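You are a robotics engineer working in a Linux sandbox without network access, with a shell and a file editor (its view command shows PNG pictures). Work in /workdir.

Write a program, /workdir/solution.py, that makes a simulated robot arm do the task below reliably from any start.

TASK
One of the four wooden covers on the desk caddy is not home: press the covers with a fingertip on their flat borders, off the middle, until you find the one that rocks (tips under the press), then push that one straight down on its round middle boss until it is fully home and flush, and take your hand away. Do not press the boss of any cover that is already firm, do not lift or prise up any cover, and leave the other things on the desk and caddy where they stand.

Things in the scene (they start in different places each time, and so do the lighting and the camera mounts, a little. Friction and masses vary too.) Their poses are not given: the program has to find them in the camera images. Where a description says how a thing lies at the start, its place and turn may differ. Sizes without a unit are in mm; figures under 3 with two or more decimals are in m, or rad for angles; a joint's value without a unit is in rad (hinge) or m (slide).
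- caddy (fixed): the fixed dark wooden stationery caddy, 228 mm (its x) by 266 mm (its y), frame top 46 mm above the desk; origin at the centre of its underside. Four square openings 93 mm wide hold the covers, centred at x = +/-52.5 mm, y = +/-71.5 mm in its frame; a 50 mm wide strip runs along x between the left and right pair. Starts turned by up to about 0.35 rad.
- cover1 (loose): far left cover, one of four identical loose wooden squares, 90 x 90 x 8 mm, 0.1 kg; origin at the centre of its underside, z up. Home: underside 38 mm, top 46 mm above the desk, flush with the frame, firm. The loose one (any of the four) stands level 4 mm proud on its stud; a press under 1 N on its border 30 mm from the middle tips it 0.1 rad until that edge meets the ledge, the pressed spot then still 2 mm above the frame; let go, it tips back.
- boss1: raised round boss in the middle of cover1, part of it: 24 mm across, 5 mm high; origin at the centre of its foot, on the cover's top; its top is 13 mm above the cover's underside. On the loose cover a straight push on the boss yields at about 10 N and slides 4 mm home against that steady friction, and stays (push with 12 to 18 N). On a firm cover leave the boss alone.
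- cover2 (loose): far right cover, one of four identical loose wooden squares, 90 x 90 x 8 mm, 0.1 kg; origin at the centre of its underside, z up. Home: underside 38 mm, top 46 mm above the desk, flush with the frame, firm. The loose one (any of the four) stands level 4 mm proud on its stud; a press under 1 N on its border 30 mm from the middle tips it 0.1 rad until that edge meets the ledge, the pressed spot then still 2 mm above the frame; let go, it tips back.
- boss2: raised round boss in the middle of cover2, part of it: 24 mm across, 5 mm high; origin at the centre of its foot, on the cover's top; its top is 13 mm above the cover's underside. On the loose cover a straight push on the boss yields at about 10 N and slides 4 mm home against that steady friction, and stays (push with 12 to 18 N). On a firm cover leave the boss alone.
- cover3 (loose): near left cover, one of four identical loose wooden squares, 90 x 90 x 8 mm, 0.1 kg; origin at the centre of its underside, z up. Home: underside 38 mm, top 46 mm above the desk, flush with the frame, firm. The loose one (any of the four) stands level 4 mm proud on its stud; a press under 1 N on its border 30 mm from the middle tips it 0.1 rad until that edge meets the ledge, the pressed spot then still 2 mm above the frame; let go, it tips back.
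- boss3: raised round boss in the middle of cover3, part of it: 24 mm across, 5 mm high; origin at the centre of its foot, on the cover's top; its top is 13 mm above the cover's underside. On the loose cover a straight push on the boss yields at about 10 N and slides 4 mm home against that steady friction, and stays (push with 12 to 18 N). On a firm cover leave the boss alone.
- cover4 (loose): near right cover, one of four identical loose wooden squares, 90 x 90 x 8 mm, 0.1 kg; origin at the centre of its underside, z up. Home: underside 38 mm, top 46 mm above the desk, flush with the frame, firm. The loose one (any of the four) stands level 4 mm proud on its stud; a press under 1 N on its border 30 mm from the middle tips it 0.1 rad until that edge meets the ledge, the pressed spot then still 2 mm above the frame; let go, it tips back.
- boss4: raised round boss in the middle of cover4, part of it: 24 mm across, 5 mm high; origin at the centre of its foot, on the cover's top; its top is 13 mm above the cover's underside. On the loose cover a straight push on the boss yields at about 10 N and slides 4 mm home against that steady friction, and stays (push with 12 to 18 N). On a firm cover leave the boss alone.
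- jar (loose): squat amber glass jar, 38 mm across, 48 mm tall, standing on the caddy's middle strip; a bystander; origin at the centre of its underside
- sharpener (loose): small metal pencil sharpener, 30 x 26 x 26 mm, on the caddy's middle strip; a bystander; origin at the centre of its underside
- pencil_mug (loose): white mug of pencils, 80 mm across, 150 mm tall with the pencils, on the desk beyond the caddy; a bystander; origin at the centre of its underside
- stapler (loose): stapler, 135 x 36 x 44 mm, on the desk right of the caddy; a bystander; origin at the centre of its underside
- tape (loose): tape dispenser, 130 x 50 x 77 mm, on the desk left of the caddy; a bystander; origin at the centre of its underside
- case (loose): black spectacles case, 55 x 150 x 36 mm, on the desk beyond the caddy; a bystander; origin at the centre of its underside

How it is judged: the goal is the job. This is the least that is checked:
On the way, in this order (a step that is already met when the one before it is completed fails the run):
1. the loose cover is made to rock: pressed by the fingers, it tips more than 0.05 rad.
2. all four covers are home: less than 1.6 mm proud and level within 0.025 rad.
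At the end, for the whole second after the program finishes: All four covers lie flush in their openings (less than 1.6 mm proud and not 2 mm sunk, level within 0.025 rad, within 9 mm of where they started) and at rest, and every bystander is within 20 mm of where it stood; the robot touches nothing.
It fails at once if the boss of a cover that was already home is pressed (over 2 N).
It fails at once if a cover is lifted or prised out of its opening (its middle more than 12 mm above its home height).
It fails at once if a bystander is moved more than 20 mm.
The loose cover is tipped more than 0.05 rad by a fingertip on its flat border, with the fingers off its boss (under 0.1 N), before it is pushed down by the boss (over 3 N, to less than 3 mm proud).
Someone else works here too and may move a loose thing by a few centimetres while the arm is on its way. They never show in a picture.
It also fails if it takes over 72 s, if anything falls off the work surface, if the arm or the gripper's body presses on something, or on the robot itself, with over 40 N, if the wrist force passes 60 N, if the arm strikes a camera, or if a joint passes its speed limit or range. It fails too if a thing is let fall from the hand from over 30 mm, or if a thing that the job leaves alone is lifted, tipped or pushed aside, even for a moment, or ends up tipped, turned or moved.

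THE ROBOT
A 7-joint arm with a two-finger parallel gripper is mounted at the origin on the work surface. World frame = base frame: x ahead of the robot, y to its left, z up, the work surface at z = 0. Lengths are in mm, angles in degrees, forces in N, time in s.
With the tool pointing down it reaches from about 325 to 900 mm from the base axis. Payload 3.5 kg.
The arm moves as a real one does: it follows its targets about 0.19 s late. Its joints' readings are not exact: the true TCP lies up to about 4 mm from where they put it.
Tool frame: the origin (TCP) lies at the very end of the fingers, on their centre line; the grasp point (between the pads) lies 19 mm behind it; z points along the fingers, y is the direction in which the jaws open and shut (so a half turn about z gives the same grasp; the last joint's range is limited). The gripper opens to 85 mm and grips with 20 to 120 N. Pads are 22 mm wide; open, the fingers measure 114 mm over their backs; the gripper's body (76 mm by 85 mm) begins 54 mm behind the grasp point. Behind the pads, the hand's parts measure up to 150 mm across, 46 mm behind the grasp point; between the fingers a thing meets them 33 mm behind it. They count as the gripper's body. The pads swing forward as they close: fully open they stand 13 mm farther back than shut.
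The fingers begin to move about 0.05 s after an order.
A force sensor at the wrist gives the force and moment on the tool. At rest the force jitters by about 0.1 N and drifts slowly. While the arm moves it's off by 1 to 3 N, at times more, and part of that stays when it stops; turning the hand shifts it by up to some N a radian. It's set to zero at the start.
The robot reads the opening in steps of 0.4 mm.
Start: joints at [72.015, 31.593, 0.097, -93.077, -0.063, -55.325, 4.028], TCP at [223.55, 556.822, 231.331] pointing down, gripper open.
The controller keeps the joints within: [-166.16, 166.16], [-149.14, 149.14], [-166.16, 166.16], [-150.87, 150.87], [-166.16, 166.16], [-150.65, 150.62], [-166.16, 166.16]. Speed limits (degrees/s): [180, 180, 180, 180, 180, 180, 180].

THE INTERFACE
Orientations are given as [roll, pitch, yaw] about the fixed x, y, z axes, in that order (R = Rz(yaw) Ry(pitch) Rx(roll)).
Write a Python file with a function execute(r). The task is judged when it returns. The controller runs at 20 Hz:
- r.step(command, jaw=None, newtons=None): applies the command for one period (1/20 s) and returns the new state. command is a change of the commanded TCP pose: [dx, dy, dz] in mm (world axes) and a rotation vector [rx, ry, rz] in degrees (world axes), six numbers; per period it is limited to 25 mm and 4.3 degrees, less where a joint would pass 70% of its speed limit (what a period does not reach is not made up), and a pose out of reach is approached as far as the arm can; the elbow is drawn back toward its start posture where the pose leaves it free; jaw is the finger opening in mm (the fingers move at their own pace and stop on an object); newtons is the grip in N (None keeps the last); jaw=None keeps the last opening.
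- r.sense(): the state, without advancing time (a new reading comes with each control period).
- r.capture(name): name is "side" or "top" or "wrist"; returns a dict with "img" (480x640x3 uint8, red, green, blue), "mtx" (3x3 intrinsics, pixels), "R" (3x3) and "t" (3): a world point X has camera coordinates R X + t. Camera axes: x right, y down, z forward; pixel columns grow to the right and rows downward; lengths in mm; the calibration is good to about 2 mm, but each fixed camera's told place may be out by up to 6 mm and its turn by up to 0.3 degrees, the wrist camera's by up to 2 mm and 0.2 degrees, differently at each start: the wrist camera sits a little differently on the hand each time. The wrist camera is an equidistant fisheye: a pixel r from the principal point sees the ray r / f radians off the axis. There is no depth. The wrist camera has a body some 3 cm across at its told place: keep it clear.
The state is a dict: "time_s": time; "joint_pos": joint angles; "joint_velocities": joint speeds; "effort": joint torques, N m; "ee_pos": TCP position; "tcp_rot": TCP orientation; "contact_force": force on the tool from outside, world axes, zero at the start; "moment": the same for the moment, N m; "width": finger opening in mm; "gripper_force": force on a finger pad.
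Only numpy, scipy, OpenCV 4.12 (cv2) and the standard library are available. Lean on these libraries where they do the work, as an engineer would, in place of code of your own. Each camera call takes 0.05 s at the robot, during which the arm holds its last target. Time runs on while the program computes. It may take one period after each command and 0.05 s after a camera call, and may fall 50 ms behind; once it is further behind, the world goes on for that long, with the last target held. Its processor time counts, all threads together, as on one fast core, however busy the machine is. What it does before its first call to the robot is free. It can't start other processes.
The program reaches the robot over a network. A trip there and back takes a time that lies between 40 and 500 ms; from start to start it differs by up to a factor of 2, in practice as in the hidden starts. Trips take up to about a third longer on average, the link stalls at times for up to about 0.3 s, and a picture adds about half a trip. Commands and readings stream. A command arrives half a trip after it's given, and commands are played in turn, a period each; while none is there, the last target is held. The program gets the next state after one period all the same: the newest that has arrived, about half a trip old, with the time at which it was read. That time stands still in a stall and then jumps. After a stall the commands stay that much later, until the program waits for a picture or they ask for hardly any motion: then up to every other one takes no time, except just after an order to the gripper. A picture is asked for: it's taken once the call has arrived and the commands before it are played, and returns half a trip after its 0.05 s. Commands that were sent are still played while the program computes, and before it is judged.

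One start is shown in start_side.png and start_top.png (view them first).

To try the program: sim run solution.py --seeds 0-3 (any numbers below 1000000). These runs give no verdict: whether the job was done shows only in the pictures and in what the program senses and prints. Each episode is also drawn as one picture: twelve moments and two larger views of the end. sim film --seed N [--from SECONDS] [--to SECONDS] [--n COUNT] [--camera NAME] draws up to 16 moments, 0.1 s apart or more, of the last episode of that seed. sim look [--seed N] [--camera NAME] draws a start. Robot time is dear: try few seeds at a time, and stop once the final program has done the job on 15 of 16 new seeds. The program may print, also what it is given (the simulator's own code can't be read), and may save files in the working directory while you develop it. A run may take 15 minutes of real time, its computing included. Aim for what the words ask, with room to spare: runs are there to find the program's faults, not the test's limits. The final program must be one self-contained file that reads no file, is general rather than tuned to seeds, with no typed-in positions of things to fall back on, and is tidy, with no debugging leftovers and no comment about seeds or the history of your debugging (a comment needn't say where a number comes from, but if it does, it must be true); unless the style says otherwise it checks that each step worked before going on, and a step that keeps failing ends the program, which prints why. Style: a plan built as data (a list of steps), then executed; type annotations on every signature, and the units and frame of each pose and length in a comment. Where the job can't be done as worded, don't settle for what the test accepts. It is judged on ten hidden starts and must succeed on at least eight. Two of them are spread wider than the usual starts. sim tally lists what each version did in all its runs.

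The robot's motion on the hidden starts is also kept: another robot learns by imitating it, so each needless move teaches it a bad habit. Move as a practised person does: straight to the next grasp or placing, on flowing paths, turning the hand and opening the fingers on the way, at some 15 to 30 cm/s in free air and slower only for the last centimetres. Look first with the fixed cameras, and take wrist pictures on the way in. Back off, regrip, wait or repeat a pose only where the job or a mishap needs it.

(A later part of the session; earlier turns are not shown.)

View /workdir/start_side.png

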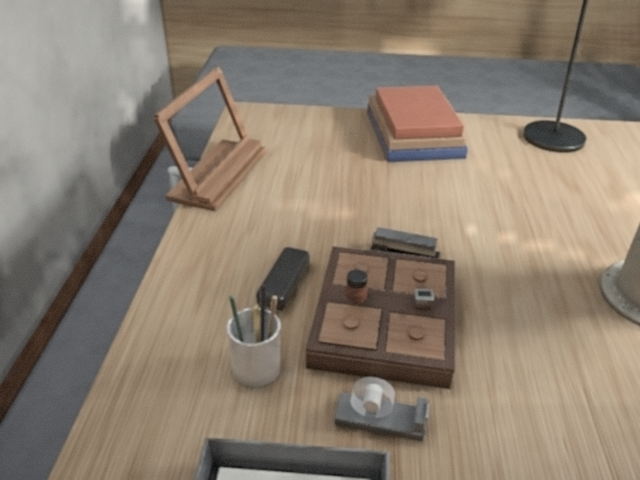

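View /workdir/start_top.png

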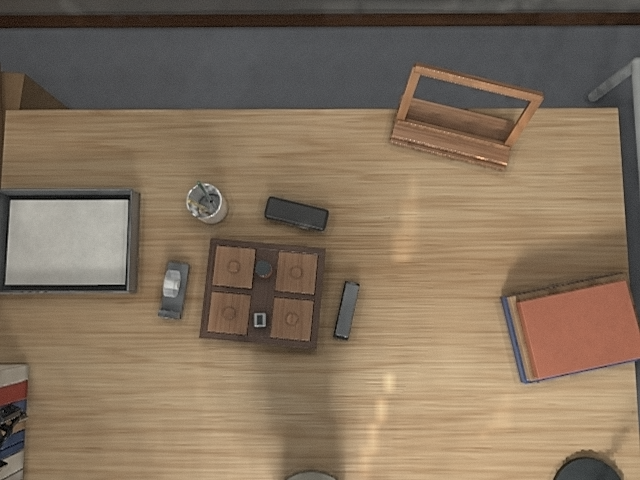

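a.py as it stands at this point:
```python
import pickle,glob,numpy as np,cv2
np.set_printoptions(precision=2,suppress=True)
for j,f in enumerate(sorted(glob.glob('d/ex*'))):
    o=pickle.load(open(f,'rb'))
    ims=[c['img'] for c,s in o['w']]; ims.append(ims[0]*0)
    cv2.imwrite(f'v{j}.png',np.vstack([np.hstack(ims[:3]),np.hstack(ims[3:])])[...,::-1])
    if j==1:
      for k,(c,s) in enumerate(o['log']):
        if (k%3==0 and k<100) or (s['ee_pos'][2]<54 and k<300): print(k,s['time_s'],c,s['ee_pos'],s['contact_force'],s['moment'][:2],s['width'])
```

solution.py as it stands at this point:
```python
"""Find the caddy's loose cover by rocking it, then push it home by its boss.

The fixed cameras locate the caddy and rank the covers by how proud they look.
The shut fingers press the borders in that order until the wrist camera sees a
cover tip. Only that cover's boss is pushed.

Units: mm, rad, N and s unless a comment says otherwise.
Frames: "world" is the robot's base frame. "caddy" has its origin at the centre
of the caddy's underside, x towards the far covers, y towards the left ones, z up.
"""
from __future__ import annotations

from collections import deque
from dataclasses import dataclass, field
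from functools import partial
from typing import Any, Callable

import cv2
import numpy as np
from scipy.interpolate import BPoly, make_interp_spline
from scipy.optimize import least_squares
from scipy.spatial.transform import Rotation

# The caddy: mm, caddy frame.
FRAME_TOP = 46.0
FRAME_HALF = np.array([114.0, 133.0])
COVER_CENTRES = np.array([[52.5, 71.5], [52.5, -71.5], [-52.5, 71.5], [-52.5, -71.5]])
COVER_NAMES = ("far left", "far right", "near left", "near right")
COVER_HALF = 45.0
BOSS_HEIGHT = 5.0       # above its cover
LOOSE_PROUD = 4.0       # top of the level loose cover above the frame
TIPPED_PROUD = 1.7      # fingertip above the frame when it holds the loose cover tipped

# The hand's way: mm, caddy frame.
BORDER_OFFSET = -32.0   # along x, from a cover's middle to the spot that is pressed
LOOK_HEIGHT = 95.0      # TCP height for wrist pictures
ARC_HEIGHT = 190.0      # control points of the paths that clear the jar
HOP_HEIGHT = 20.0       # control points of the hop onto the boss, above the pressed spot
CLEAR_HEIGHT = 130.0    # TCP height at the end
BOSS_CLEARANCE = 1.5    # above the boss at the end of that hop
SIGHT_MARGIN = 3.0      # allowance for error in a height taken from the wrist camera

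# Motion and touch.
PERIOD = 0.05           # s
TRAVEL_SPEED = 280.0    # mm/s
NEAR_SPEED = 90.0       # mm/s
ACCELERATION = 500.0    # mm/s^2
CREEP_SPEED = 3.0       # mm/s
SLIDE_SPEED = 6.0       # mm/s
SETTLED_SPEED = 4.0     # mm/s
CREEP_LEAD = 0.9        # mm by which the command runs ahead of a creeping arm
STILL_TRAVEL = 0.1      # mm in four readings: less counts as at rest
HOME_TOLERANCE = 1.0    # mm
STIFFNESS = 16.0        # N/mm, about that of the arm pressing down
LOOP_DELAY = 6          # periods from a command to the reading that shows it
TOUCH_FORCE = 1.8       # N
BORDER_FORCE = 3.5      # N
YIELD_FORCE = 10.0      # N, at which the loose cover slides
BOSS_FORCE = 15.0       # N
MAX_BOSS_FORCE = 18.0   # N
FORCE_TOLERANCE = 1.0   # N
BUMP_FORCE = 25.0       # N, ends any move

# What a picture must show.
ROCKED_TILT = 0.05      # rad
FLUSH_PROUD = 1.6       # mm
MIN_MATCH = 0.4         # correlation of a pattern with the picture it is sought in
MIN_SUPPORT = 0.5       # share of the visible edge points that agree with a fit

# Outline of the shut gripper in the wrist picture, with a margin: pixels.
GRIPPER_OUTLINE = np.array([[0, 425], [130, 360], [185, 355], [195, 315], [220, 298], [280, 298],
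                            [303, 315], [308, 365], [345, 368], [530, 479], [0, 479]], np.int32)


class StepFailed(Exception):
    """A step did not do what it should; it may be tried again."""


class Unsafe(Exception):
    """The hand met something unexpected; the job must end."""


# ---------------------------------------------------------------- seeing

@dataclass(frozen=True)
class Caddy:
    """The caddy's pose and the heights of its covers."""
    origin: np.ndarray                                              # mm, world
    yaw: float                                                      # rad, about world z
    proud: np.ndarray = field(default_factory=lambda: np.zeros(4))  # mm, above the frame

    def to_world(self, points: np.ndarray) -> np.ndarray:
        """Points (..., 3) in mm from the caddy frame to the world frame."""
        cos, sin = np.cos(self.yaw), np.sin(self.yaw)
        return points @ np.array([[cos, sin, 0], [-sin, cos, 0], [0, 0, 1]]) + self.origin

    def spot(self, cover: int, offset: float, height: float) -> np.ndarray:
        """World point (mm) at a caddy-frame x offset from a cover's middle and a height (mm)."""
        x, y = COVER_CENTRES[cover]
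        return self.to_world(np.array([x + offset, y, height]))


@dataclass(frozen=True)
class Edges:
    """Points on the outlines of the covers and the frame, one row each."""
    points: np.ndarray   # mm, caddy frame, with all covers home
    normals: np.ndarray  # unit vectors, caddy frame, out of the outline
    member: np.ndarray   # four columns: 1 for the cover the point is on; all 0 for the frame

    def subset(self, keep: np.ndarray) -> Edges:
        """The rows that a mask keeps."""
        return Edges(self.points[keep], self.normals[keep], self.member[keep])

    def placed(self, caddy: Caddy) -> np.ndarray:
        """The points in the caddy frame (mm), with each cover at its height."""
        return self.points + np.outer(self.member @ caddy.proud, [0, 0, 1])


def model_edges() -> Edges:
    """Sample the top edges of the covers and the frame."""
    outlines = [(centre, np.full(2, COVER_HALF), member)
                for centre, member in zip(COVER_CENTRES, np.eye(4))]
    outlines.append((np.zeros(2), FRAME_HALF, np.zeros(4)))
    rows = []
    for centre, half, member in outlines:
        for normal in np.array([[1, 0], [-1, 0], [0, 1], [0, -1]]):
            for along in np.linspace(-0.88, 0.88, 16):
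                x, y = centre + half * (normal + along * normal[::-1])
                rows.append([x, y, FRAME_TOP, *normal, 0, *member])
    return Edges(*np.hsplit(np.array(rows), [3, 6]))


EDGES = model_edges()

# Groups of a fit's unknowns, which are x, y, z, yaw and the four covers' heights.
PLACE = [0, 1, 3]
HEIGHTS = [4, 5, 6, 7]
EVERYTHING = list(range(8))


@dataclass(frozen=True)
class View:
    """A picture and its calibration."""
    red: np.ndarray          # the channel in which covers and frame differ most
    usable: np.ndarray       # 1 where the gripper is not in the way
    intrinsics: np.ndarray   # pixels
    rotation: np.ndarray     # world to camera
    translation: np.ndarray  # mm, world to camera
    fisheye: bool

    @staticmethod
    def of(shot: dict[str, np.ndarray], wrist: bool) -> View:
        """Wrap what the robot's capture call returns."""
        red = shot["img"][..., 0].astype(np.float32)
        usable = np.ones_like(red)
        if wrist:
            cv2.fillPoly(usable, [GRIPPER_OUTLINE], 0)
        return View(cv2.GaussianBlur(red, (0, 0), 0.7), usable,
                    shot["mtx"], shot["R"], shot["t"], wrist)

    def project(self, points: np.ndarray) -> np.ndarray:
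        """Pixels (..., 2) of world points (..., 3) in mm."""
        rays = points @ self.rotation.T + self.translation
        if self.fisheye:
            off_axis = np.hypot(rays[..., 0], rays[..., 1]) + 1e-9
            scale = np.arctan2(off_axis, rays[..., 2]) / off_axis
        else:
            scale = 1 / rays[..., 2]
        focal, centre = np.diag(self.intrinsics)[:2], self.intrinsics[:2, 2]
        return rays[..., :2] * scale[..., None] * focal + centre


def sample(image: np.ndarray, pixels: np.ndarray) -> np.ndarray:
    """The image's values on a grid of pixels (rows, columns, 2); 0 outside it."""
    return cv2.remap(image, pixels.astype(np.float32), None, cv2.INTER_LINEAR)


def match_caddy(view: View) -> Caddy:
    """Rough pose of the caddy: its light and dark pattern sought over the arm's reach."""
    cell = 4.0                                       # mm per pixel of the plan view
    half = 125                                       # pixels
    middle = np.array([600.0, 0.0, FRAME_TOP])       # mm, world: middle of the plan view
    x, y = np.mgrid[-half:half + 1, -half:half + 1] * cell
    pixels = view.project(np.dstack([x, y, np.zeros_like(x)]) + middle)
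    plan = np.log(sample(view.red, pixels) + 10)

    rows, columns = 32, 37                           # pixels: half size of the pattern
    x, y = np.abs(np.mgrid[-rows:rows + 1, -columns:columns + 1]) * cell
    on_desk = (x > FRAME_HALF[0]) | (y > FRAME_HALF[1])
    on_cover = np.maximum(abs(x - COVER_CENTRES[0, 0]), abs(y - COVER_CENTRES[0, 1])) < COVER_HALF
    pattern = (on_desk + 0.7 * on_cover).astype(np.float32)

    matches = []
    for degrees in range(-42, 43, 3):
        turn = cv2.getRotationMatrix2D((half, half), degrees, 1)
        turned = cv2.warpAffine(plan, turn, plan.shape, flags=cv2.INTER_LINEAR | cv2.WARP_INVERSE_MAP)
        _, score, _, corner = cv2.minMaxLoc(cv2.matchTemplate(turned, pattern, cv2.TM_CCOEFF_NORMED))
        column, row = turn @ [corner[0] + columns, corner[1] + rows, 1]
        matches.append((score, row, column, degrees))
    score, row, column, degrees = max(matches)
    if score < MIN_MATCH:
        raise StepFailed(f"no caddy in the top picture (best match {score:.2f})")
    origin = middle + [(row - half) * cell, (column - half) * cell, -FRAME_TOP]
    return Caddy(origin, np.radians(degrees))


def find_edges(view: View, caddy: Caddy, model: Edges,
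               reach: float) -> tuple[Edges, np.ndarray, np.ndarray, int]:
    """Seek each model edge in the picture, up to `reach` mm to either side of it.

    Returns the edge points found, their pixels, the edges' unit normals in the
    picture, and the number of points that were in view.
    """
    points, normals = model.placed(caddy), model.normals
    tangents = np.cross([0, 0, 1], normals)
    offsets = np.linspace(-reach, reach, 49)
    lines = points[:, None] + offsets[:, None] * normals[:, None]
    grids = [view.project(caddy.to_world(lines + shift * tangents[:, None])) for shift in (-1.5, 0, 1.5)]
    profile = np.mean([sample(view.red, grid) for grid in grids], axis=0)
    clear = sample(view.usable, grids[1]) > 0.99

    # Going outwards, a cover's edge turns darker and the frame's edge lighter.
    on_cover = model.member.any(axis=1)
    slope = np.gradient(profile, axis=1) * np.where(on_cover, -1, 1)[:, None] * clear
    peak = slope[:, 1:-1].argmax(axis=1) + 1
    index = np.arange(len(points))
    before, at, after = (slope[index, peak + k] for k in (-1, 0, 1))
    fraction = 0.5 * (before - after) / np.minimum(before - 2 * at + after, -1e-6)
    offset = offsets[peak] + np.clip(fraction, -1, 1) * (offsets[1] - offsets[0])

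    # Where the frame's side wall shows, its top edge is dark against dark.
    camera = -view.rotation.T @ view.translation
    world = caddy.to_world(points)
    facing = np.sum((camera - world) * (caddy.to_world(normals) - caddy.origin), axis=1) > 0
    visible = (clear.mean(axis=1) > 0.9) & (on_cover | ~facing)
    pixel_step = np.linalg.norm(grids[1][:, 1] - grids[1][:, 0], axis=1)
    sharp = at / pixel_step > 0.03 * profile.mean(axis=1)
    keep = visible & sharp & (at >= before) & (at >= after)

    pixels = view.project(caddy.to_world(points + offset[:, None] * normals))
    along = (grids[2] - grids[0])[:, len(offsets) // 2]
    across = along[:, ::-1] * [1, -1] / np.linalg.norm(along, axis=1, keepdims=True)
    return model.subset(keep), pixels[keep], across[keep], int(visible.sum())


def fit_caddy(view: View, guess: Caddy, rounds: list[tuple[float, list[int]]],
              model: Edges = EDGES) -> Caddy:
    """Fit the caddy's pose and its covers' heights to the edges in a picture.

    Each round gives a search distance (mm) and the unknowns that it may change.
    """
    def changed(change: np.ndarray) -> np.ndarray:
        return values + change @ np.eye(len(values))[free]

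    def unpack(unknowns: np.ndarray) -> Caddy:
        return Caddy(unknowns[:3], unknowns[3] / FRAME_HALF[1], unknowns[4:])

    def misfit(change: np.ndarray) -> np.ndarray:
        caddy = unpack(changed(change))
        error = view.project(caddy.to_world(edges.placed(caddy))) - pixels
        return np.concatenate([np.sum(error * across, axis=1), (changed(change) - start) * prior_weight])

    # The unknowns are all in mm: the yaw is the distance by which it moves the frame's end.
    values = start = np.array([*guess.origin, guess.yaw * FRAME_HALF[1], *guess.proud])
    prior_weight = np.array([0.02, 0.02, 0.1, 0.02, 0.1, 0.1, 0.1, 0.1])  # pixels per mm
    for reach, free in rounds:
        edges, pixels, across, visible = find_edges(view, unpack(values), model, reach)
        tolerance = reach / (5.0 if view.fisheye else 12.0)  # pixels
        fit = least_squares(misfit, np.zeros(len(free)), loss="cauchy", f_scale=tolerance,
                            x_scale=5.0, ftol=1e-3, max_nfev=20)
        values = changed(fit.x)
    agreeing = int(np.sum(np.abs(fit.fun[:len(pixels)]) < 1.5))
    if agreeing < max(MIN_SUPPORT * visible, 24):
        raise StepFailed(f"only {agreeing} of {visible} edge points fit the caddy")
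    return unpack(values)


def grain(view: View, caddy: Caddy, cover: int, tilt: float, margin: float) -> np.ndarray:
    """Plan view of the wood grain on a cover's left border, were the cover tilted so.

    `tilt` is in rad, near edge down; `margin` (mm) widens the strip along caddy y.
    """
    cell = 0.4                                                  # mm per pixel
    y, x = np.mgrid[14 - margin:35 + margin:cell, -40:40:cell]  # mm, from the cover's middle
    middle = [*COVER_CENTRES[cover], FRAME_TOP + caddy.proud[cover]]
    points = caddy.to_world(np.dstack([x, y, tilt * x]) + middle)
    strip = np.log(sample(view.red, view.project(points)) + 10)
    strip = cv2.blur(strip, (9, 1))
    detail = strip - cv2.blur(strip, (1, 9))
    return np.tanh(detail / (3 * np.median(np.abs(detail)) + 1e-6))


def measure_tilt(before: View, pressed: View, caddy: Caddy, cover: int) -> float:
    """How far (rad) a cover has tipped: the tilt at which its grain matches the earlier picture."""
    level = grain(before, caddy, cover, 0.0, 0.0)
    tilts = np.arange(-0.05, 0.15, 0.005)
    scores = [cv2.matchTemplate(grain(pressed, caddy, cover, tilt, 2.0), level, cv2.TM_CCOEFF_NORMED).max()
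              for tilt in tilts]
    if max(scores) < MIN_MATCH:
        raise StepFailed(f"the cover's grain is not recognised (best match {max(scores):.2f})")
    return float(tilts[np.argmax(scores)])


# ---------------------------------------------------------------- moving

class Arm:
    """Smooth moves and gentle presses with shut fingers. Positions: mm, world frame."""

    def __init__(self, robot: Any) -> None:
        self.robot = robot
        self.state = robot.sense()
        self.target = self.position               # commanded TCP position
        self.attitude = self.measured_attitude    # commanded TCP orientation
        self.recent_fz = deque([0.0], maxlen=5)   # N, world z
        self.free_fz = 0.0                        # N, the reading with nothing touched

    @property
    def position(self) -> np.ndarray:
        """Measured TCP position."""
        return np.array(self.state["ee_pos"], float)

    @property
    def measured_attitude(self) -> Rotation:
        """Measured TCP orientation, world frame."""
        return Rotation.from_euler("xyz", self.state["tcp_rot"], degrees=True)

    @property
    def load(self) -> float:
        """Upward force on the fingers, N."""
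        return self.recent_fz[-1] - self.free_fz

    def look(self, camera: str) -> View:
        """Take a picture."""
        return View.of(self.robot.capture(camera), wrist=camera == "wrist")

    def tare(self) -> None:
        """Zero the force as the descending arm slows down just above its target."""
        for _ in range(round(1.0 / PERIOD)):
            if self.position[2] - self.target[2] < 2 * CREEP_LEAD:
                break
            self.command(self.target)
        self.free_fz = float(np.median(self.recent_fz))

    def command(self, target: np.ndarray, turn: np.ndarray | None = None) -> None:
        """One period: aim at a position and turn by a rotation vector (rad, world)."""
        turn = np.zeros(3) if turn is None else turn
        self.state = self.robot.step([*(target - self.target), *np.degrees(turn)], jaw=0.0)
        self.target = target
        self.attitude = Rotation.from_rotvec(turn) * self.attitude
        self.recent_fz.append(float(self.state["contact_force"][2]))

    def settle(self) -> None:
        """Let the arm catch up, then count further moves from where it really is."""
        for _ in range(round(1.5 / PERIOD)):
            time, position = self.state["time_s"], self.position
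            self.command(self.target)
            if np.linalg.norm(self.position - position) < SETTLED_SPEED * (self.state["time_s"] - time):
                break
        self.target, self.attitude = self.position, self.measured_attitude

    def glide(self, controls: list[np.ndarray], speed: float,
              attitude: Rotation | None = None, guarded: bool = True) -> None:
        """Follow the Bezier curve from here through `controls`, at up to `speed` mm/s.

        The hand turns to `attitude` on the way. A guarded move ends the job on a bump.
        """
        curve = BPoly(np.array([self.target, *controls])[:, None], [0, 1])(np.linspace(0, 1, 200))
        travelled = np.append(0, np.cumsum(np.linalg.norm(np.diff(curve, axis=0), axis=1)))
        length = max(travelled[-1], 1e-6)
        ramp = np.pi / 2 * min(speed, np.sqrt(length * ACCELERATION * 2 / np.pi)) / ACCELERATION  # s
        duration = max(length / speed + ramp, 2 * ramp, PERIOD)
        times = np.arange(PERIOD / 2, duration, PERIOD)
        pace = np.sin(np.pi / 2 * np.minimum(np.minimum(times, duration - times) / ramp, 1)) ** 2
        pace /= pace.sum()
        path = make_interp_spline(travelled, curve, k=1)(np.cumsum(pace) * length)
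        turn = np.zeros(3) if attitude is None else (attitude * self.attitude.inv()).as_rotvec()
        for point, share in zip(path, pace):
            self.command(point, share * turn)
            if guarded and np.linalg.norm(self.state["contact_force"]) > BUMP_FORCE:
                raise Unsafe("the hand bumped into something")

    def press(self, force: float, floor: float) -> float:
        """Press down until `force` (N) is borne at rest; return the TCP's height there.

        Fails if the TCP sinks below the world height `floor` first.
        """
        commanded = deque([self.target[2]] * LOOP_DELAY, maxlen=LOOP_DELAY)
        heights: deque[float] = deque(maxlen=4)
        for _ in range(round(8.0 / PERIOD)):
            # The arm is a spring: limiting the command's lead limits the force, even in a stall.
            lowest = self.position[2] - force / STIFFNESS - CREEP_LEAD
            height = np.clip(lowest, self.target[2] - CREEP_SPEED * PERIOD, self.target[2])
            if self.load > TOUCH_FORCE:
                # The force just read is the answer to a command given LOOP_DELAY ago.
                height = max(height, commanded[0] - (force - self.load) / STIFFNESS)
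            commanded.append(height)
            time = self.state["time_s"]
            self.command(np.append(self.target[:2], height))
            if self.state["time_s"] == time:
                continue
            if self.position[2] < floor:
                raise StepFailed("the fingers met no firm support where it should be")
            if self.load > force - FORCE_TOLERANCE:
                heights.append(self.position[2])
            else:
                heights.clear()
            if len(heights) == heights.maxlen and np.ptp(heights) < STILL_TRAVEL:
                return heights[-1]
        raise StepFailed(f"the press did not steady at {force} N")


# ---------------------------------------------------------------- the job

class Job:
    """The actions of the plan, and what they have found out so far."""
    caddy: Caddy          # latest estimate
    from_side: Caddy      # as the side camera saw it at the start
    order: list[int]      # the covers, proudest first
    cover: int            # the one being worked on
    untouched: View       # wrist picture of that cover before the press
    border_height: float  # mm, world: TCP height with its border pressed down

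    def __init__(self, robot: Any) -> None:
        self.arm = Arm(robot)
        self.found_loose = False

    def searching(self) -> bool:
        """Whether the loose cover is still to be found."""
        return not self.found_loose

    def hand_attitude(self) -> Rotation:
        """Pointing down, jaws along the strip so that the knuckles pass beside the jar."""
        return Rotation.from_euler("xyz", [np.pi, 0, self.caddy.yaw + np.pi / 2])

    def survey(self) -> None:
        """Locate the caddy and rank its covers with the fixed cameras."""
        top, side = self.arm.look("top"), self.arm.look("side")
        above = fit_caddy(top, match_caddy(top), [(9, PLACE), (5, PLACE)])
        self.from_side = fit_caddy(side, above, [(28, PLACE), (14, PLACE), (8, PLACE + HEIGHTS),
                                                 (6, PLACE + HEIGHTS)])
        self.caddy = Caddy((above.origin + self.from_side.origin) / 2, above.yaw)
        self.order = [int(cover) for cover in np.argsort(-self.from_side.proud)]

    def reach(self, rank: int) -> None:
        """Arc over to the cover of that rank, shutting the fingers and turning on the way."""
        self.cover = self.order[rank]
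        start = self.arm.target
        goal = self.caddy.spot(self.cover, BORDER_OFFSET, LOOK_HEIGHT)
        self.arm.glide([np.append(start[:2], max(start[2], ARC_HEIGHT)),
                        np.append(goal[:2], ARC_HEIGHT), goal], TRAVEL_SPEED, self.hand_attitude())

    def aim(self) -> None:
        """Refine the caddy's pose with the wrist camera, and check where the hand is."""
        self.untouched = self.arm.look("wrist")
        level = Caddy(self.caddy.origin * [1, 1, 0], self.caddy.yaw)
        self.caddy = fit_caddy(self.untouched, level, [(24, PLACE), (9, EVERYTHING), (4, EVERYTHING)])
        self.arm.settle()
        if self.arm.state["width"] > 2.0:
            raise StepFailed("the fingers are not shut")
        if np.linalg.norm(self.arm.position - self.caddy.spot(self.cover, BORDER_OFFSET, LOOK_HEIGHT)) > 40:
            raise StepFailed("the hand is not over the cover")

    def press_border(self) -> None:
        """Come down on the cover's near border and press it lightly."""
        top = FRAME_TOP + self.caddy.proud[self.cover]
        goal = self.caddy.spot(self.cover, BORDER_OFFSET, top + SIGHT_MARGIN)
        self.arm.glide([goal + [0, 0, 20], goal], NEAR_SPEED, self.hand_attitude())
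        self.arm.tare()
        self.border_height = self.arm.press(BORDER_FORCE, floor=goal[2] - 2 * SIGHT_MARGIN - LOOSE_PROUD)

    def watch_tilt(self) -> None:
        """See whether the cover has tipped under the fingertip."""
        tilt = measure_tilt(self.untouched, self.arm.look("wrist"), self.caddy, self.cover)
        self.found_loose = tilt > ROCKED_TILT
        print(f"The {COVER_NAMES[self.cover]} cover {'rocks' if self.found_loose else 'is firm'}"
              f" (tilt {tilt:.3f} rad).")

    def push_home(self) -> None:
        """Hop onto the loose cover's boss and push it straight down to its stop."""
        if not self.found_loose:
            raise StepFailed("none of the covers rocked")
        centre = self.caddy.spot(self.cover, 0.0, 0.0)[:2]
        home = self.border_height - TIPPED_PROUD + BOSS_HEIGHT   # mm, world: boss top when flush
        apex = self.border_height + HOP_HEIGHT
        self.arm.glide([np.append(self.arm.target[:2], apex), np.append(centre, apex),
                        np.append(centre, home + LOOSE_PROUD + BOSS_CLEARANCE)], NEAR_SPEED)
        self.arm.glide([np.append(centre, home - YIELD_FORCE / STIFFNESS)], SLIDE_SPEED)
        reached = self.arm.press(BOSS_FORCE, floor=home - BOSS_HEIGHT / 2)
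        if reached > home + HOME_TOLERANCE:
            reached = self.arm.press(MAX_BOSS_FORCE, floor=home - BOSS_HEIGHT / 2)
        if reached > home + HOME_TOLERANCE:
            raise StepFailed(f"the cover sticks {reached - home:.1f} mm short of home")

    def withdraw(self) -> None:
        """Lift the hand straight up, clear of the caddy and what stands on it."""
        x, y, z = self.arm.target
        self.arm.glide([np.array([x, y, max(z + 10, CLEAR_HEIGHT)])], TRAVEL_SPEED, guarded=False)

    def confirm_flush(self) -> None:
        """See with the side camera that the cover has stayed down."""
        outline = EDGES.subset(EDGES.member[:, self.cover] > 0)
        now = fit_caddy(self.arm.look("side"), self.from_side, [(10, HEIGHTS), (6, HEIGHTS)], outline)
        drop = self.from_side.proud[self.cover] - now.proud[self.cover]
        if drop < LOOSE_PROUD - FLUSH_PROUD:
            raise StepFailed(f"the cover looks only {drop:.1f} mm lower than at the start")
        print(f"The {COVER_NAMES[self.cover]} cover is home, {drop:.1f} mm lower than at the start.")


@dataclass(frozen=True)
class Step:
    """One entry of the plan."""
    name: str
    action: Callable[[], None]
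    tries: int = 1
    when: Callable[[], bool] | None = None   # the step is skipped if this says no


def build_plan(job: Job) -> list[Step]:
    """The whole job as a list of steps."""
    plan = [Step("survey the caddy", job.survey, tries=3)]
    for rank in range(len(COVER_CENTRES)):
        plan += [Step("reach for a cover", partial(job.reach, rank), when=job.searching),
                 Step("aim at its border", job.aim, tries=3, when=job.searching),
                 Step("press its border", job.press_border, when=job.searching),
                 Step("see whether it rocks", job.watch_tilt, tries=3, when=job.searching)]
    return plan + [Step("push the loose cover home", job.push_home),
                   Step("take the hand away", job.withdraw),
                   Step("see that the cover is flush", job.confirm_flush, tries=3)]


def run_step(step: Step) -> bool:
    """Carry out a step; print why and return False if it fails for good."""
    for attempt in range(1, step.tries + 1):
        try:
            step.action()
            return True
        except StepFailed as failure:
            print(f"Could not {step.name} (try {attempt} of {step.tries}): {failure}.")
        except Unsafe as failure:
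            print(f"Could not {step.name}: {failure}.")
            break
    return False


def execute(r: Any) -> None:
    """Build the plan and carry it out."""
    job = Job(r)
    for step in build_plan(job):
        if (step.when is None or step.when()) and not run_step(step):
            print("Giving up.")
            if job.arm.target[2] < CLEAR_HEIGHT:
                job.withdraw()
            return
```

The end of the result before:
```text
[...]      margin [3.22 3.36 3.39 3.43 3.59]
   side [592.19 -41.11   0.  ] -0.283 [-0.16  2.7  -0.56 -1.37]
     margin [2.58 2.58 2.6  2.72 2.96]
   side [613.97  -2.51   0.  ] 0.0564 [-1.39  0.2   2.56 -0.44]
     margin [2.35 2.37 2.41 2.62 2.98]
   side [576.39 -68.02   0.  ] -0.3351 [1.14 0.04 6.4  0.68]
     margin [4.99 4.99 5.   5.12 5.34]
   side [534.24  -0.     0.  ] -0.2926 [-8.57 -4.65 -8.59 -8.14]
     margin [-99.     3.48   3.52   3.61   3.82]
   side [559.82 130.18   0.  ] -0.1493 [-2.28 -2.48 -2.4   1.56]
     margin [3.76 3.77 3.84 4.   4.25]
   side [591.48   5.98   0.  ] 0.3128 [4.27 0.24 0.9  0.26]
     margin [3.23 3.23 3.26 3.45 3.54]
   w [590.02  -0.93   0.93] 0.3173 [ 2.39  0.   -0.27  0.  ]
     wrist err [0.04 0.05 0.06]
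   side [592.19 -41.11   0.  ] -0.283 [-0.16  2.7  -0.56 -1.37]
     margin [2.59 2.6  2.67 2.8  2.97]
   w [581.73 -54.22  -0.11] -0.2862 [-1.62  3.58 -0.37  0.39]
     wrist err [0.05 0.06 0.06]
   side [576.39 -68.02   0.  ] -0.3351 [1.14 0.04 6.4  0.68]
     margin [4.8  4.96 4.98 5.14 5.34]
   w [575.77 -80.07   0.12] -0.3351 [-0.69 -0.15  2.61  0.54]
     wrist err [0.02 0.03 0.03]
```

```bash
cd /workdir; mkdir -p old; mv d/run* old; cat solution.py harness.txt > dev.py; sim run dev.py --seeds 10-15
```

```text
seed 10: ran (11.72 s)
  peaks (forces smoothed over 0.04 s; joint_speed as a share of its limit): {'wrist_N': 20.86, 'joint_speed': 0.23}
  printed:
    0.35 survey the c maxfz 0.0 [ 556.97 -123.7     0.  ] -0.249 [0. 0. 0. 0.] [2, 0, 3, 1]
    4.14 aim at its b maxfz -0.1 [ 554.07 -132.27   -1.31] -0.242 [-0.63  0.28  2.97  0.  ] [2, 0, 3, 1]
    6.63 press its bo maxfz 14.3 touch-vis 0.96 free -0.10
    The near left cover rocks (tilt 0.095 rad).
    9.15 push the loo maxfz 18.8 boss-border 3.62 end 18.9
    The near left cover is home, 4.4 mm lower than at the start.
seed 11: ran (10.88 s)
  peaks (forces smoothed over 0.04 s; joint_speed as a share of its limit): {'wrist_N': 26.14, 'joint_speed': 0.24}
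  printed:
    0.23 survey the c maxfz 0.0 [ 472.97 -100.54    0.  ] -0.328 [0. 0. 0. 0.] [2, 0, 3, 1]
    3.71 aim at its b maxfz 0.6 [ 471.77 -101.22   -0.59] -0.330 [-0.67  0.33  1.97  0.  ] [2, 0, 3, 1]
    6.03 press its bo maxfz 14.4 touch-vis 1.22 free -0.31
    The near left cover rocks (tilt 0.085 rad).
    8.40 push the loo maxfz 25.2 boss-border 3.51 end 25.5
    The near left cover is home, 3.3 mm lower than at the start.
seed 12: ran (11.81 s)
  peaks (forces smoothed over 0.04 s; joint_speed as a share of its limit): {'wrist_N': 18.86, 'joint_speed': 0.23}
  printed:
    0.26 survey the c maxfz 0.0 [603.42  17.85   0.  ] -0.229 [0. 0. 0. 0.] [3, 1, 2, 0]
    4.03 aim at its b maxfz -0.1 [599.07  15.16   1.38] -0.224 [-1.36 -0.36 -1.09  3.55] [3, 1, 2, 0]
    6.89 press its bo maxfz 6.7 touch-vis -1.92 free -0.19
    The near right cover rocks (tilt 0.110 rad).
    9.29 push the loo maxfz 18.7 boss-border 3.25 end 18.9
    The near right cover is home, 3.8 mm lower than at the start.
seed 13: ran (13.72 s)
  peaks (forces smoothed over 0.04 s; joint_speed as a share of its limit): {'wrist_N': 14.68, 'joint_speed': 0.2}
  printed:
    0.32 survey the c maxfz 0.0 [633.38  74.91   0.  ] -0.165 [0. 0. 0. 0.] [1, 3, 2, 0]
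    4.29 aim at its b maxfz 0.2 [631.4   72.11   1.55] -0.166 [-1.91  3.27 -0.9  -0.2 ] [1, 3, 2, 0]
    7.14 press its bo maxfz 6.4 touch-vis -1.46 free -0.12
    The far right cover rocks (tilt 0.110 rad).
    11.12 push the loo maxfz 14.0 boss-border 3.10 end 14.1
    The far right cover is home, 4.2 mm lower than at the start.
seed 14: ran (11.0 s)
  peaks (forces smoothed over 0.04 s; joint_speed as a share of its limit): {'wrist_N': 17.99, 'joint_speed': 0.27}
  printed:
    0.26 survey the c maxfz 0.0 [637.75 -18.66   0.  ] 0.255 [0. 0. 0. 0.] [2, 3, 1, 0]
    3.83 aim at its b maxfz -0.3 [635.45 -23.12   0.46] 0.248 [-0.95  0.63  2.45  0.  ] [2, 3, 1, 0]
    6.12 press its bo maxfz 7.1 touch-vis 0.02 free -0.50
    The near left cover rocks (tilt 0.125 rad).
    8.48 push the loo maxfz 17.9 boss-border 3.37 end 18.4
    The near left cover is home, 4.4 mm lower than at the start.
seed 15: ran (11.72 s)
  peaks (forces smoothed over 0.04 s; joint_speed as a share of its limit): {'wrist_N': 15.74, 'joint_speed': 0.19}
  printed:
    0.27 survey the c maxfz 0.0 [509.81  64.59   0.  ] -0.317 [0. 0. 0. 0.] [0, 3, 2, 1]
    3.62 aim at its b maxfz 0.4 [509.31  57.9    1.85] -0.318 [ 2.11  0.   -0.9   0.  ] [0, 3, 2, 1]
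    6.22 press its bo maxfz 6.4 touch-vis -0.96 free 0.21
    The far left cover rocks (tilt 0.100 rad).
    9.03 push the loo maxfz 14.8 boss-border 3.35 end 14.6
    The far left cover is home, 4.1 mm lower than at the start.
seed 10 drawn, picture: /workdir/pics/film_20_10.png
seed 11 drawn, picture: /workdir/pics/film_20_11.png
seed 12 drawn, picture: /workdir/pics/film_20_12.png
seed 13 drawn, picture: /workdir/pics/film_20_13.png
seed 14 drawn, picture: /workdir/pics/film_20_14.png
seed 15 drawn, picture: /workdir/pics/film_20_15.png
6 run
```

```bash
cd /workdir; cat > l2.py <<'E'
import pickle,glob,sys,numpy as np
np.set_printoptions(precision=2,suppress=True,linewidth=250)
for f in sorted(glob.glob('d/run*')):
    log,pics=pickle.load(open(f,'rb'))
    i=max(k for k,l in enumerate(log) if l[0].startswith('aim'));z=log[i][2]['ee_pos'][2]
    rows=[]
    for n,c,s in log[i+1:]:
        z+=c[2];rows.append((n[:4],s['time_s'],z,s['ee_pos'][2],s['contact_force'][2],np.hypot(*s['ee_pos'][:2])))
    for nm,N,ex in(('pres',12,5),('push',26,4)):
        j=max(k for k,r in enumerate(rows) if r[0]==nm);R=np.array([r[1:] for r in rows[j-N:j+ex]])
        z0=R[N,2];print(f[-9:],nm,'r=%.0f'%R[0,4]);print(' t  ',R[:,0]-R[0,0]);print(' cmd',R[:,1]-z0);print(' z  ',R[:,2]-z0);print(' f  ',R[:,3].round(1))
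E
python3 l2.py
```

```text
62184.pkl pres r=490
 t   [0.   0.05 0.08 0.15 0.19 0.24 0.29 0.34 0.38 0.44 0.5  0.55 0.58 1.07 1.11 1.14 1.22]
 cmd [ 0.24  0.09 -0.06 -0.21 -0.36  0.33  0.26  0.22  0.18  0.12  0.08  0.88  0.91  1.    1.74  3.57  6.51]
 z   [0.84 0.69 0.61 0.41 0.35 0.29 0.23 0.18 0.14 0.09 0.05 0.01 0.   0.1  0.11 0.11 0.12]
 f   [ 0.6  0.5  0.5  1.2  2.4  3.7  5.4  7.2  8.7 10.3 12.2 13.9 14.3 10.   9.6  9.4  9.1]
62184.pkl push r=515
 t   [0.   0.06 0.08 0.15 0.2  0.25 0.3  0.36 0.4  0.45 0.48 0.55 0.58 0.65 0.7  0.75 0.81 0.84 0.88 0.96 1.01 1.05 1.09 1.15 1.21 1.24 1.29 1.35 1.41 1.44]
 cmd [ 4.89  4.6   4.3   4.01  3.72  3.43  3.13  2.84  2.55  2.25  1.96  1.67  1.37  1.08  0.79  0.49  0.2  -0.09 -0.39 -0.68 -0.94 -1.06 -1.21 -1.36 -0.94 -0.97 -0.8  -0.76 -0.32  0.85]
 z   [10.75  8.83  7.89  5.73  4.76  4.27  4.03  3.91  3.89  3.85  3.76  3.38  3.19  2.82  2.52  2.24  1.91  1.72  1.53  1.07  0.78  0.54  0.32  0.02  0.02  0.01  0.   -0.01 -0.01 -0.01]
 f   [ 0.8  0.4  0.8 -0.5 -0.4  0.1  0.1  3.7  4.8  8.5  8.4  8.3  8.5  8.2  8.3  8.9  8.7  8.5  8.4  7.9  8.1  8.1  8.  14.8 14.4 17.1 18.8 20.4 20.5 20.6]
64310.pkl pres r=502
 t   [0.   0.05 0.11 0.15 0.19 0.26 0.29 0.35 0.41 0.45 0.5  0.55 0.61 0.74 0.86 0.91 0.97]
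 cmd [1.25 1.1  0.95 0.8  0.65 0.5  0.35 0.2  0.89 0.83 0.76 0.7  0.56 0.65 1.39 3.22 6.17]
 z   [ 1.16  1.01  0.84  0.72  0.59  0.39  0.29  0.15  0.09  0.03 -0.01 -0.02  0.    0.02 -0.01 -0.01 -0.01]
 f   [0.7 0.5 0.7 0.3 0.7 0.6 0.5 2.3 3.8 5.2 6.6 6.7 6.  5.6 6.3 6.5 6.4]
64310.pkl push r=531
 t   [0.   0.05 0.11 0.15 0.2  0.25 0.3  0.36 0.41 0.45 0.51 0.54 0.61 0.65 0.71 0.75 0.81 0.85 0.91 0.95 1.   1.06 1.1  1.16 1.21 1.26 1.3  1.35 1.4  1.45]
 cmd [ 4.38  4.09  3.79  3.5   3.21  2.91  2.62  2.33  2.03  1.74  1.45  1.15  0.86  0.57  0.27 -0.02 -0.31 -0.57 -0.72 -0.87 -0.96 -0.95 -0.79 -0.65 -0.59 -0.65 -0.71 -0.66 -0.23  0.95]
 z   [ 5.8   4.9   4.42  4.25  4.09  4.02  3.98  3.86  3.58  3.34  3.01  2.81  2.43  2.2   1.86  1.64  1.31  1.07  0.74  0.51  0.22  0.04  0.03  0.01  0.    0.    0.   -0.   -0.   -0.  ]
 f   [-0.1 -0.   0.1 -0.  -0.1  3.1  7.3  8.3  8.4  8.3  8.2  8.1  8.2  8.3  8.4  8.4  8.4  8.4  8.5  8.6  8.7 11.3 13.6 16.9 18.3 18.7 18.7 18.7 18.7 18.7]
63966.pkl pres r=414
 t   [0.   0.06 0.11 0.16 0.21 0.26 0.31 0.35 0.4  0.46 0.51 0.55 0.61 0.99 1.04 1.09 1.14]
 cmd [ 0.43  0.28  0.13 -0.02 -0.17  0.59  0.53  0.53  0.48  0.46  0.46  1.29  1.22  1.31  2.04  3.87  6.81]
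 z   [ 0.93  0.77  0.62  0.46  0.35  0.28  0.22  0.17  0.12  0.06  0.01 -0.02  0.    0.13  0.14  0.15  0.17]
 f   [ 0.9  0.8  1.   1.3  3.2  4.7  7.2  8.8 10.9 13.2 14.4 14.2 12.6  7.8  7.2  6.9  6.2]
63966.pkl push r=439
 t   [0.   0.05 0.09 0.15 0.2  0.25 0.29 0.34 0.39 0.44 0.49 0.54 0.6  0.65 0.7  0.75 0.8  0.85 0.9  0.95 1.   1.04 1.1  1.15 1.2  1.25 1.29 1.35 1.4  1.44]
 cmd [ 5.29  4.99  4.7   4.41  4.11  3.82  3.53  3.23  2.94  2.65  2.35  2.06  1.77  1.47  1.18  0.89  0.59  0.3   0.01 -0.28 -0.58 -0.84 -0.99 -1.14 -0.87 -0.45 -0.32 -0.27  0.17  1.34]
 z   [10.6   9.22  7.86  6.12  5.14  4.58  4.31  4.06  3.84  3.6   3.54  3.41  3.05  2.78  2.48  2.18  1.89  1.59  1.3   1.01  0.72  0.48  0.14  0.06  0.02  0.01  0.   -0.01 -0.   -0.01]
 f   [ 0.5  0.4  0.2 -0.1 -0.1 -0.3  0.1  0.3  0.3  0.3  6.6  8.5  8.2  8.4  8.2  7.8  7.9  7.8  8.   8.1  8.2  8.   9.  14.1 21.  22.9 25.2 26.  25.8 25.9]
64210.pkl pres r=640
 t   [0.   0.06 0.11 0.17 0.22 0.26 0.26 0.26 0.42 0.47 0.5  0.56 0.62 0.83 0.91 0.96 1.01]
 cmd [ 0.86  0.71  0.56  0.41  0.26  0.11 -0.04 -0.19 -0.34  0.36  0.29  0.16  0.07  0.16  0.9   2.73  5.7 ]
 z   [ 1.28  1.09  0.94  0.76  0.6   0.47  0.47  0.47  0.14  0.1   0.07  0.03  0.    0.01 -0.   -0.01 -0.  ]
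 f   [0.9 1.  0.8 0.8 0.7 0.7 0.7 0.7 2.6 3.9 4.3 5.3 6.4 5.9 6.2 6.3 6.5]
64210.pkl push r=672
 t   [0.   0.07 0.09 0.16 0.22 0.26 0.31 0.36 0.4  0.47 0.52 0.57 0.62 0.67 0.72 0.76 0.82 0.87 0.92 0.97 1.01 1.06 1.07 1.17 1.22 1.27 1.3  1.36 1.42 1.47]
 cmd [-1.25 -1.25 -1.23 -1.38 -1.46 -1.55 -1.53 -1.5  -1.48 -1.59 -1.63 -1.71 -1.69 -1.66 -1.62 -1.72 -1.73 -1.79 -1.77 -1.74 -1.69 -1.79 -1.82 -1.84 -1.83 -1.79 -1.75 -1.7  -1.27 -0.1 ]
 z   [ 0.14  0.1   0.09  0.03  0.03  0.03  0.03  0.01  0.02  0.01  0.01  0.01  0.01  0.01  0.01  0.01  0.    0.    0.01  0.    0.    0.   -0.    0.    0.    0.    0.    0.   -0.    0.  ]
 f   [ 8.6  8.8  8.8  9.6 10.  10.4 10.8 11.  11.4 12.2 12.2 12.4 12.4 12.6 12.8 13.2 13.6 13.6 13.6 13.7 13.8 13.4 13.8 13.9 14.  14.  14.  14.1 14.1 14.2]
62211.pkl pres r=536
 t   [0.   0.05 0.09 0.13 0.2  0.23 0.29 0.34 0.4  0.45 0.5  0.53 0.59 0.81 0.86 0.91 0.94]
 cmd [ 1.03  0.88  0.73  0.58  0.43  0.28  0.13 -0.02  0.67  0.63  0.57  0.53  0.38  0.47  1.21  3.04  6.  ]
 z   [ 1.09  0.93  0.79  0.67  0.46  0.36  0.19  0.13  0.07  0.01 -0.03 -0.04  0.   -0.01 -0.02 -0.02 -0.02]
 f   [ 0.3  0.2  0.1 -0.1  0.1  0.5  0.9  2.1  3.9  5.3  7.1  7.1  5.9  6.1  6.4  6.6  6.4]
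62211.pkl push r=565
 t   [0.   0.03 0.09 0.15 0.18 0.25 0.29 0.34 0.4  0.44 0.44 0.54 0.59 0.65 0.69 0.75 0.8  0.83 0.89 0.95 1.   1.05 1.1  1.14 1.19 1.25 1.3  1.35 1.4  1.45]
 cmd [ 4.85  4.55  4.26  3.97  3.67  3.38  3.09  2.79  2.5   2.21  1.91  1.62  1.33  1.03  0.74  0.45  0.15 -0.14 -0.43 -0.69 -0.84 -0.99 -1.09 -0.8  -0.75 -0.62 -0.67 -0.62 -0.19  0.99]
 z   [ 6.17  5.37  4.67  4.47  4.42  4.26  4.08  3.8   3.71  3.67  3.67  3.18  2.89  2.55  2.33  2.04  1.76  1.56  1.23  0.9   0.6   0.31  0.02  0.03  0.01  0.    0.   -0.    0.    0.01]
 f   [-0.4 -0.1 -0.3  0.  -0.2 -0.4 -0.2 -0.4  4.3  7.7  7.7  7.5  7.9  7.9  8.1  8.2  8.2  8.3  8.2  8.3  8.   8.1 12.7 13.7 15.6 17.2 17.9 17.7 17.1 16.9]
63024.pkl pres r=563
 t   [0.   0.04 0.1  0.15 0.19 0.24 0.29 0.34 0.38 0.44 0.49 0.54 0.6  0.81 0.85 0.91 0.94]
 cmd [1.11 0.96 0.81 0.66 0.51 0.36 0.21 0.06 0.71 0.61 0.56 0.49 0.37 0.46 1.2  3.03 5.99]
 z   [ 1.19  1.05  0.87  0.72  0.58  0.42  0.27  0.15  0.11  0.05 -0.   -0.01  0.    0.   -0.01 -0.01 -0.01]
 f   [0.8 0.8 0.9 1.1 1.  0.9 0.9 2.2 3.  4.6 5.9 6.4 5.8 5.9 6.  6.2 6. ]
63024.pkl push r=591
 t   [0.   0.04 0.09 0.16 0.2  0.26 0.31 0.35 0.4  0.45 0.51 0.56 0.6  0.66 0.71 0.76 0.81 0.84 0.9  0.95 0.95 0.95 0.95 1.16 1.2  1.26 1.3  1.36 1.41 1.44]
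 cmd [ 2.22  1.93  1.64  1.34  1.05  0.76  0.46  0.17 -0.12 -0.42 -0.67 -0.67 -0.67 -0.67 -0.67 -0.82 -0.97 -1.1  -1.11 -0.99 -0.9  -1.05 -1.2  -1.32 -1.17 -1.05 -0.95 -0.9  -0.46  0.71]
 z   [ 4.16  4.03  4.02  3.97  3.78  3.42  3.16  2.92  2.62  2.35  2.02  1.74  1.52  1.19  0.91  0.64  0.36  0.18  0.04  0.02  0.02  0.02  0.02  0.01  0.01  0.01  0.   -0.   -0.    0.  ]
 f   [ 0.4  4.4  5.2  8.3  8.7  8.1  8.5  8.5  8.2  8.8  8.5  8.7  8.5  8.3  8.4  8.5  8.4  8.2 10.1 11.6 11.6 11.6 11.6 14.4 14.3 14.4 14.8 15.6 15.7 15.6]
```

```bash
cd /workdir; python3 - <<'E'
s=open('solution.py').read()
def rep(a,b):
    global s
    assert s.count(a)==1,a
    s=s.replace(a,b)
a=s.index("# Motion and touch.");b=s.index("# What a picture")
s=s[:a]+'''# Motion.
PERIOD = 0.05           # s
LOOP_DELAY = 6          # periods from a command to the reading that shows it
TRAVEL_SPEED = 280.0    # mm/s
NEAR_SPEED = 90.0       # mm/s
SLIDE_SPEED = 6.0       # mm/s, while the loose cover slides home
SETTLED_SPEED = 4.0     # mm/s
ACCELERATION = 500.0    # mm/s^2

# Touch.
ARM_STIFFNESS = 4.4e6   # N mm: divided by the reach squared, the vertical stiffness in N/mm
LOADING_RATE = 40.0     # N/s, at most, on meeting something rigid
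TOUCH_FORCE = 1.8       # N
BORDER_FORCE = 3.5      # N
BOSS_FORCE = 15.0       # N
MAX_BOSS_FORCE = 17.0   # N, should the cover stick
FORCE_TOLERANCE = 1.0   # N
BUMP_FORCE = 25.0       # N, ends a guarded move
TRACKING_ERROR = 0.4    # mm between the commanded and the measured TCP at rest
STILL_TRAVEL = 0.1      # mm in four readings: less counts as at rest
HOME_TOLERANCE = 1.0    # mm

'''+s[b:]
rep("< 2 * CREEP_LEAD:","< SIGHT_MARGIN / 2:")
rep('''        commanded = deque([self''','''        stiffness = ARM_STIFFNESS / np.sum(self.target[:2] ** 2)   # N/mm
        creep = LOADING_RATE / stiffness * PERIOD                  # mm per period
        lead = force / stiffness + creep * LOOP_DELAY + TRACKING_ERROR
        commanded = deque([self''')
rep('''            lowest = self.position[2] - force / STIFFNESS - CREEP_LEAD
            height = np.clip(lowest, self.target[2] - CREEP_SPEED * PERIOD, self.target[2])
''','''            height = np.clip(self.position[2] - lead, self.target[2] - creep, self.target[2])
''')
rep("self.load) / STIFFNESS","self.load) / stiffness")
rep("range(round(8.0 / PERIOD))","range(round(12.0 / PERIOD))")
rep("home - YIELD_FORCE / STIFFNESS)]","home + TRACKING_ERROR)]")
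open('solution.py','w').write(s)
E
mv d/run* old; cat solution.py harness.txt > dev.py; sim run dev.py --seeds 11,13,16,17
```

```text
seed 11: ran (11.32 s)
  peaks (forces smoothed over 0.04 s; joint_speed as a share of its limit): {'wrist_N': 15.3, 'joint_speed': 0.24}
  printed:
    0.23 survey the c maxfz 0.0 [ 472.97 -100.54    0.  ] -0.328 [0. 0. 0. 0.] [2, 0, 3, 1]
    3.71 aim at its b maxfz 0.6 [ 471.77 -101.22   -0.59] -0.330 [-0.67  0.33  1.97  0.  ] [2, 0, 3, 1]
    6.12 press its bo maxfz 8.4 touch-vis 1.40 free -0.31
    The near left cover rocks (tilt 0.090 rad).
    8.84 push the loo maxfz 14.3 boss-border 3.39 end 14.6
    The near left cover is home, 3.4 mm lower than at the start.
seed 13: ran (12.87 s)
  peaks (forces smoothed over 0.04 s; joint_speed as a share of its limit): {'wrist_N': 14.91, 'joint_speed': 0.2}
  printed:
    0.32 survey the c maxfz 0.0 [633.38  74.91   0.  ] -0.165 [0. 0. 0. 0.] [1, 3, 2, 0]
    4.29 aim at its b maxfz 0.2 [631.4   72.11   1.55] -0.166 [-1.91  3.27 -0.9  -0.2 ] [1, 3, 2, 0]
    7.03 press its bo maxfz 7.8 touch-vis -1.50 free -0.12
    The far right cover rocks (tilt 0.110 rad).
    10.27 push the loo maxfz 14.0 boss-border 3.14 end 14.1
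    The far right cover is home, 4.2 mm lower than at the start.
seed 16: ran (14.01 s)
  peaks (forces smoothed over 0.04 s; joint_speed as a share of its limit): {'wrist_N': 14.71, 'joint_speed': 0.28}
  printed:
    0.36 survey the c maxfz 0.0 [488.72  66.5    0.  ] -0.109 [0. 0. 0. 0.] [3, 1, 0, 2]
    3.88 aim at its b maxfz 0.6 [485.38  70.86   1.42] -0.105 [-1.13 -0.45 -1.14  2.97] [3, 1, 0, 2]
    8.38 press its bo maxfz 8.4 touch-vis -1.69 free -0.56
    The near right cover rocks (tilt 0.095 rad).
    11.42 push the loo maxfz 14.3 boss-border 3.45 end 14.9
    The near right cover is home, 4.0 mm lower than at the start.
seed 17: ran (12.87 s)
  peaks (forces smoothed over 0.04 s; joint_speed as a share of its limit): {'wrist_N': 15.48, 'joint_speed': 0.24}
  printed:
    0.34 survey the c maxfz 0.0 [573.47 -84.68   0.  ] -0.092 [0. 0. 0. 0.] [2, 1, 0, 3]
    4.00 aim at its b maxfz 0.5 [574.83 -85.85   1.86] -0.091 [-1.33 -0.36  1.78  0.  ] [2, 1, 0, 3]
    7.13 press its bo maxfz 9.2 touch-vis -0.82 free -0.10
    The near left cover rocks (tilt 0.095 rad).
    10.30 push the loo maxfz 14.7 boss-border 3.45 end 14.8
    The near left cover is home, 3.6 mm lower than at the start.
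seed 11 drawn, picture: /workdir/pics/film_24_11.png
seed 13 drawn, picture: /workdir/pics/film_24_13.png
seed 16 drawn, picture: /workdir/pics/film_24_16.png
seed 17 drawn, picture: /workdir/pics/film_24_17.png
4 run
```

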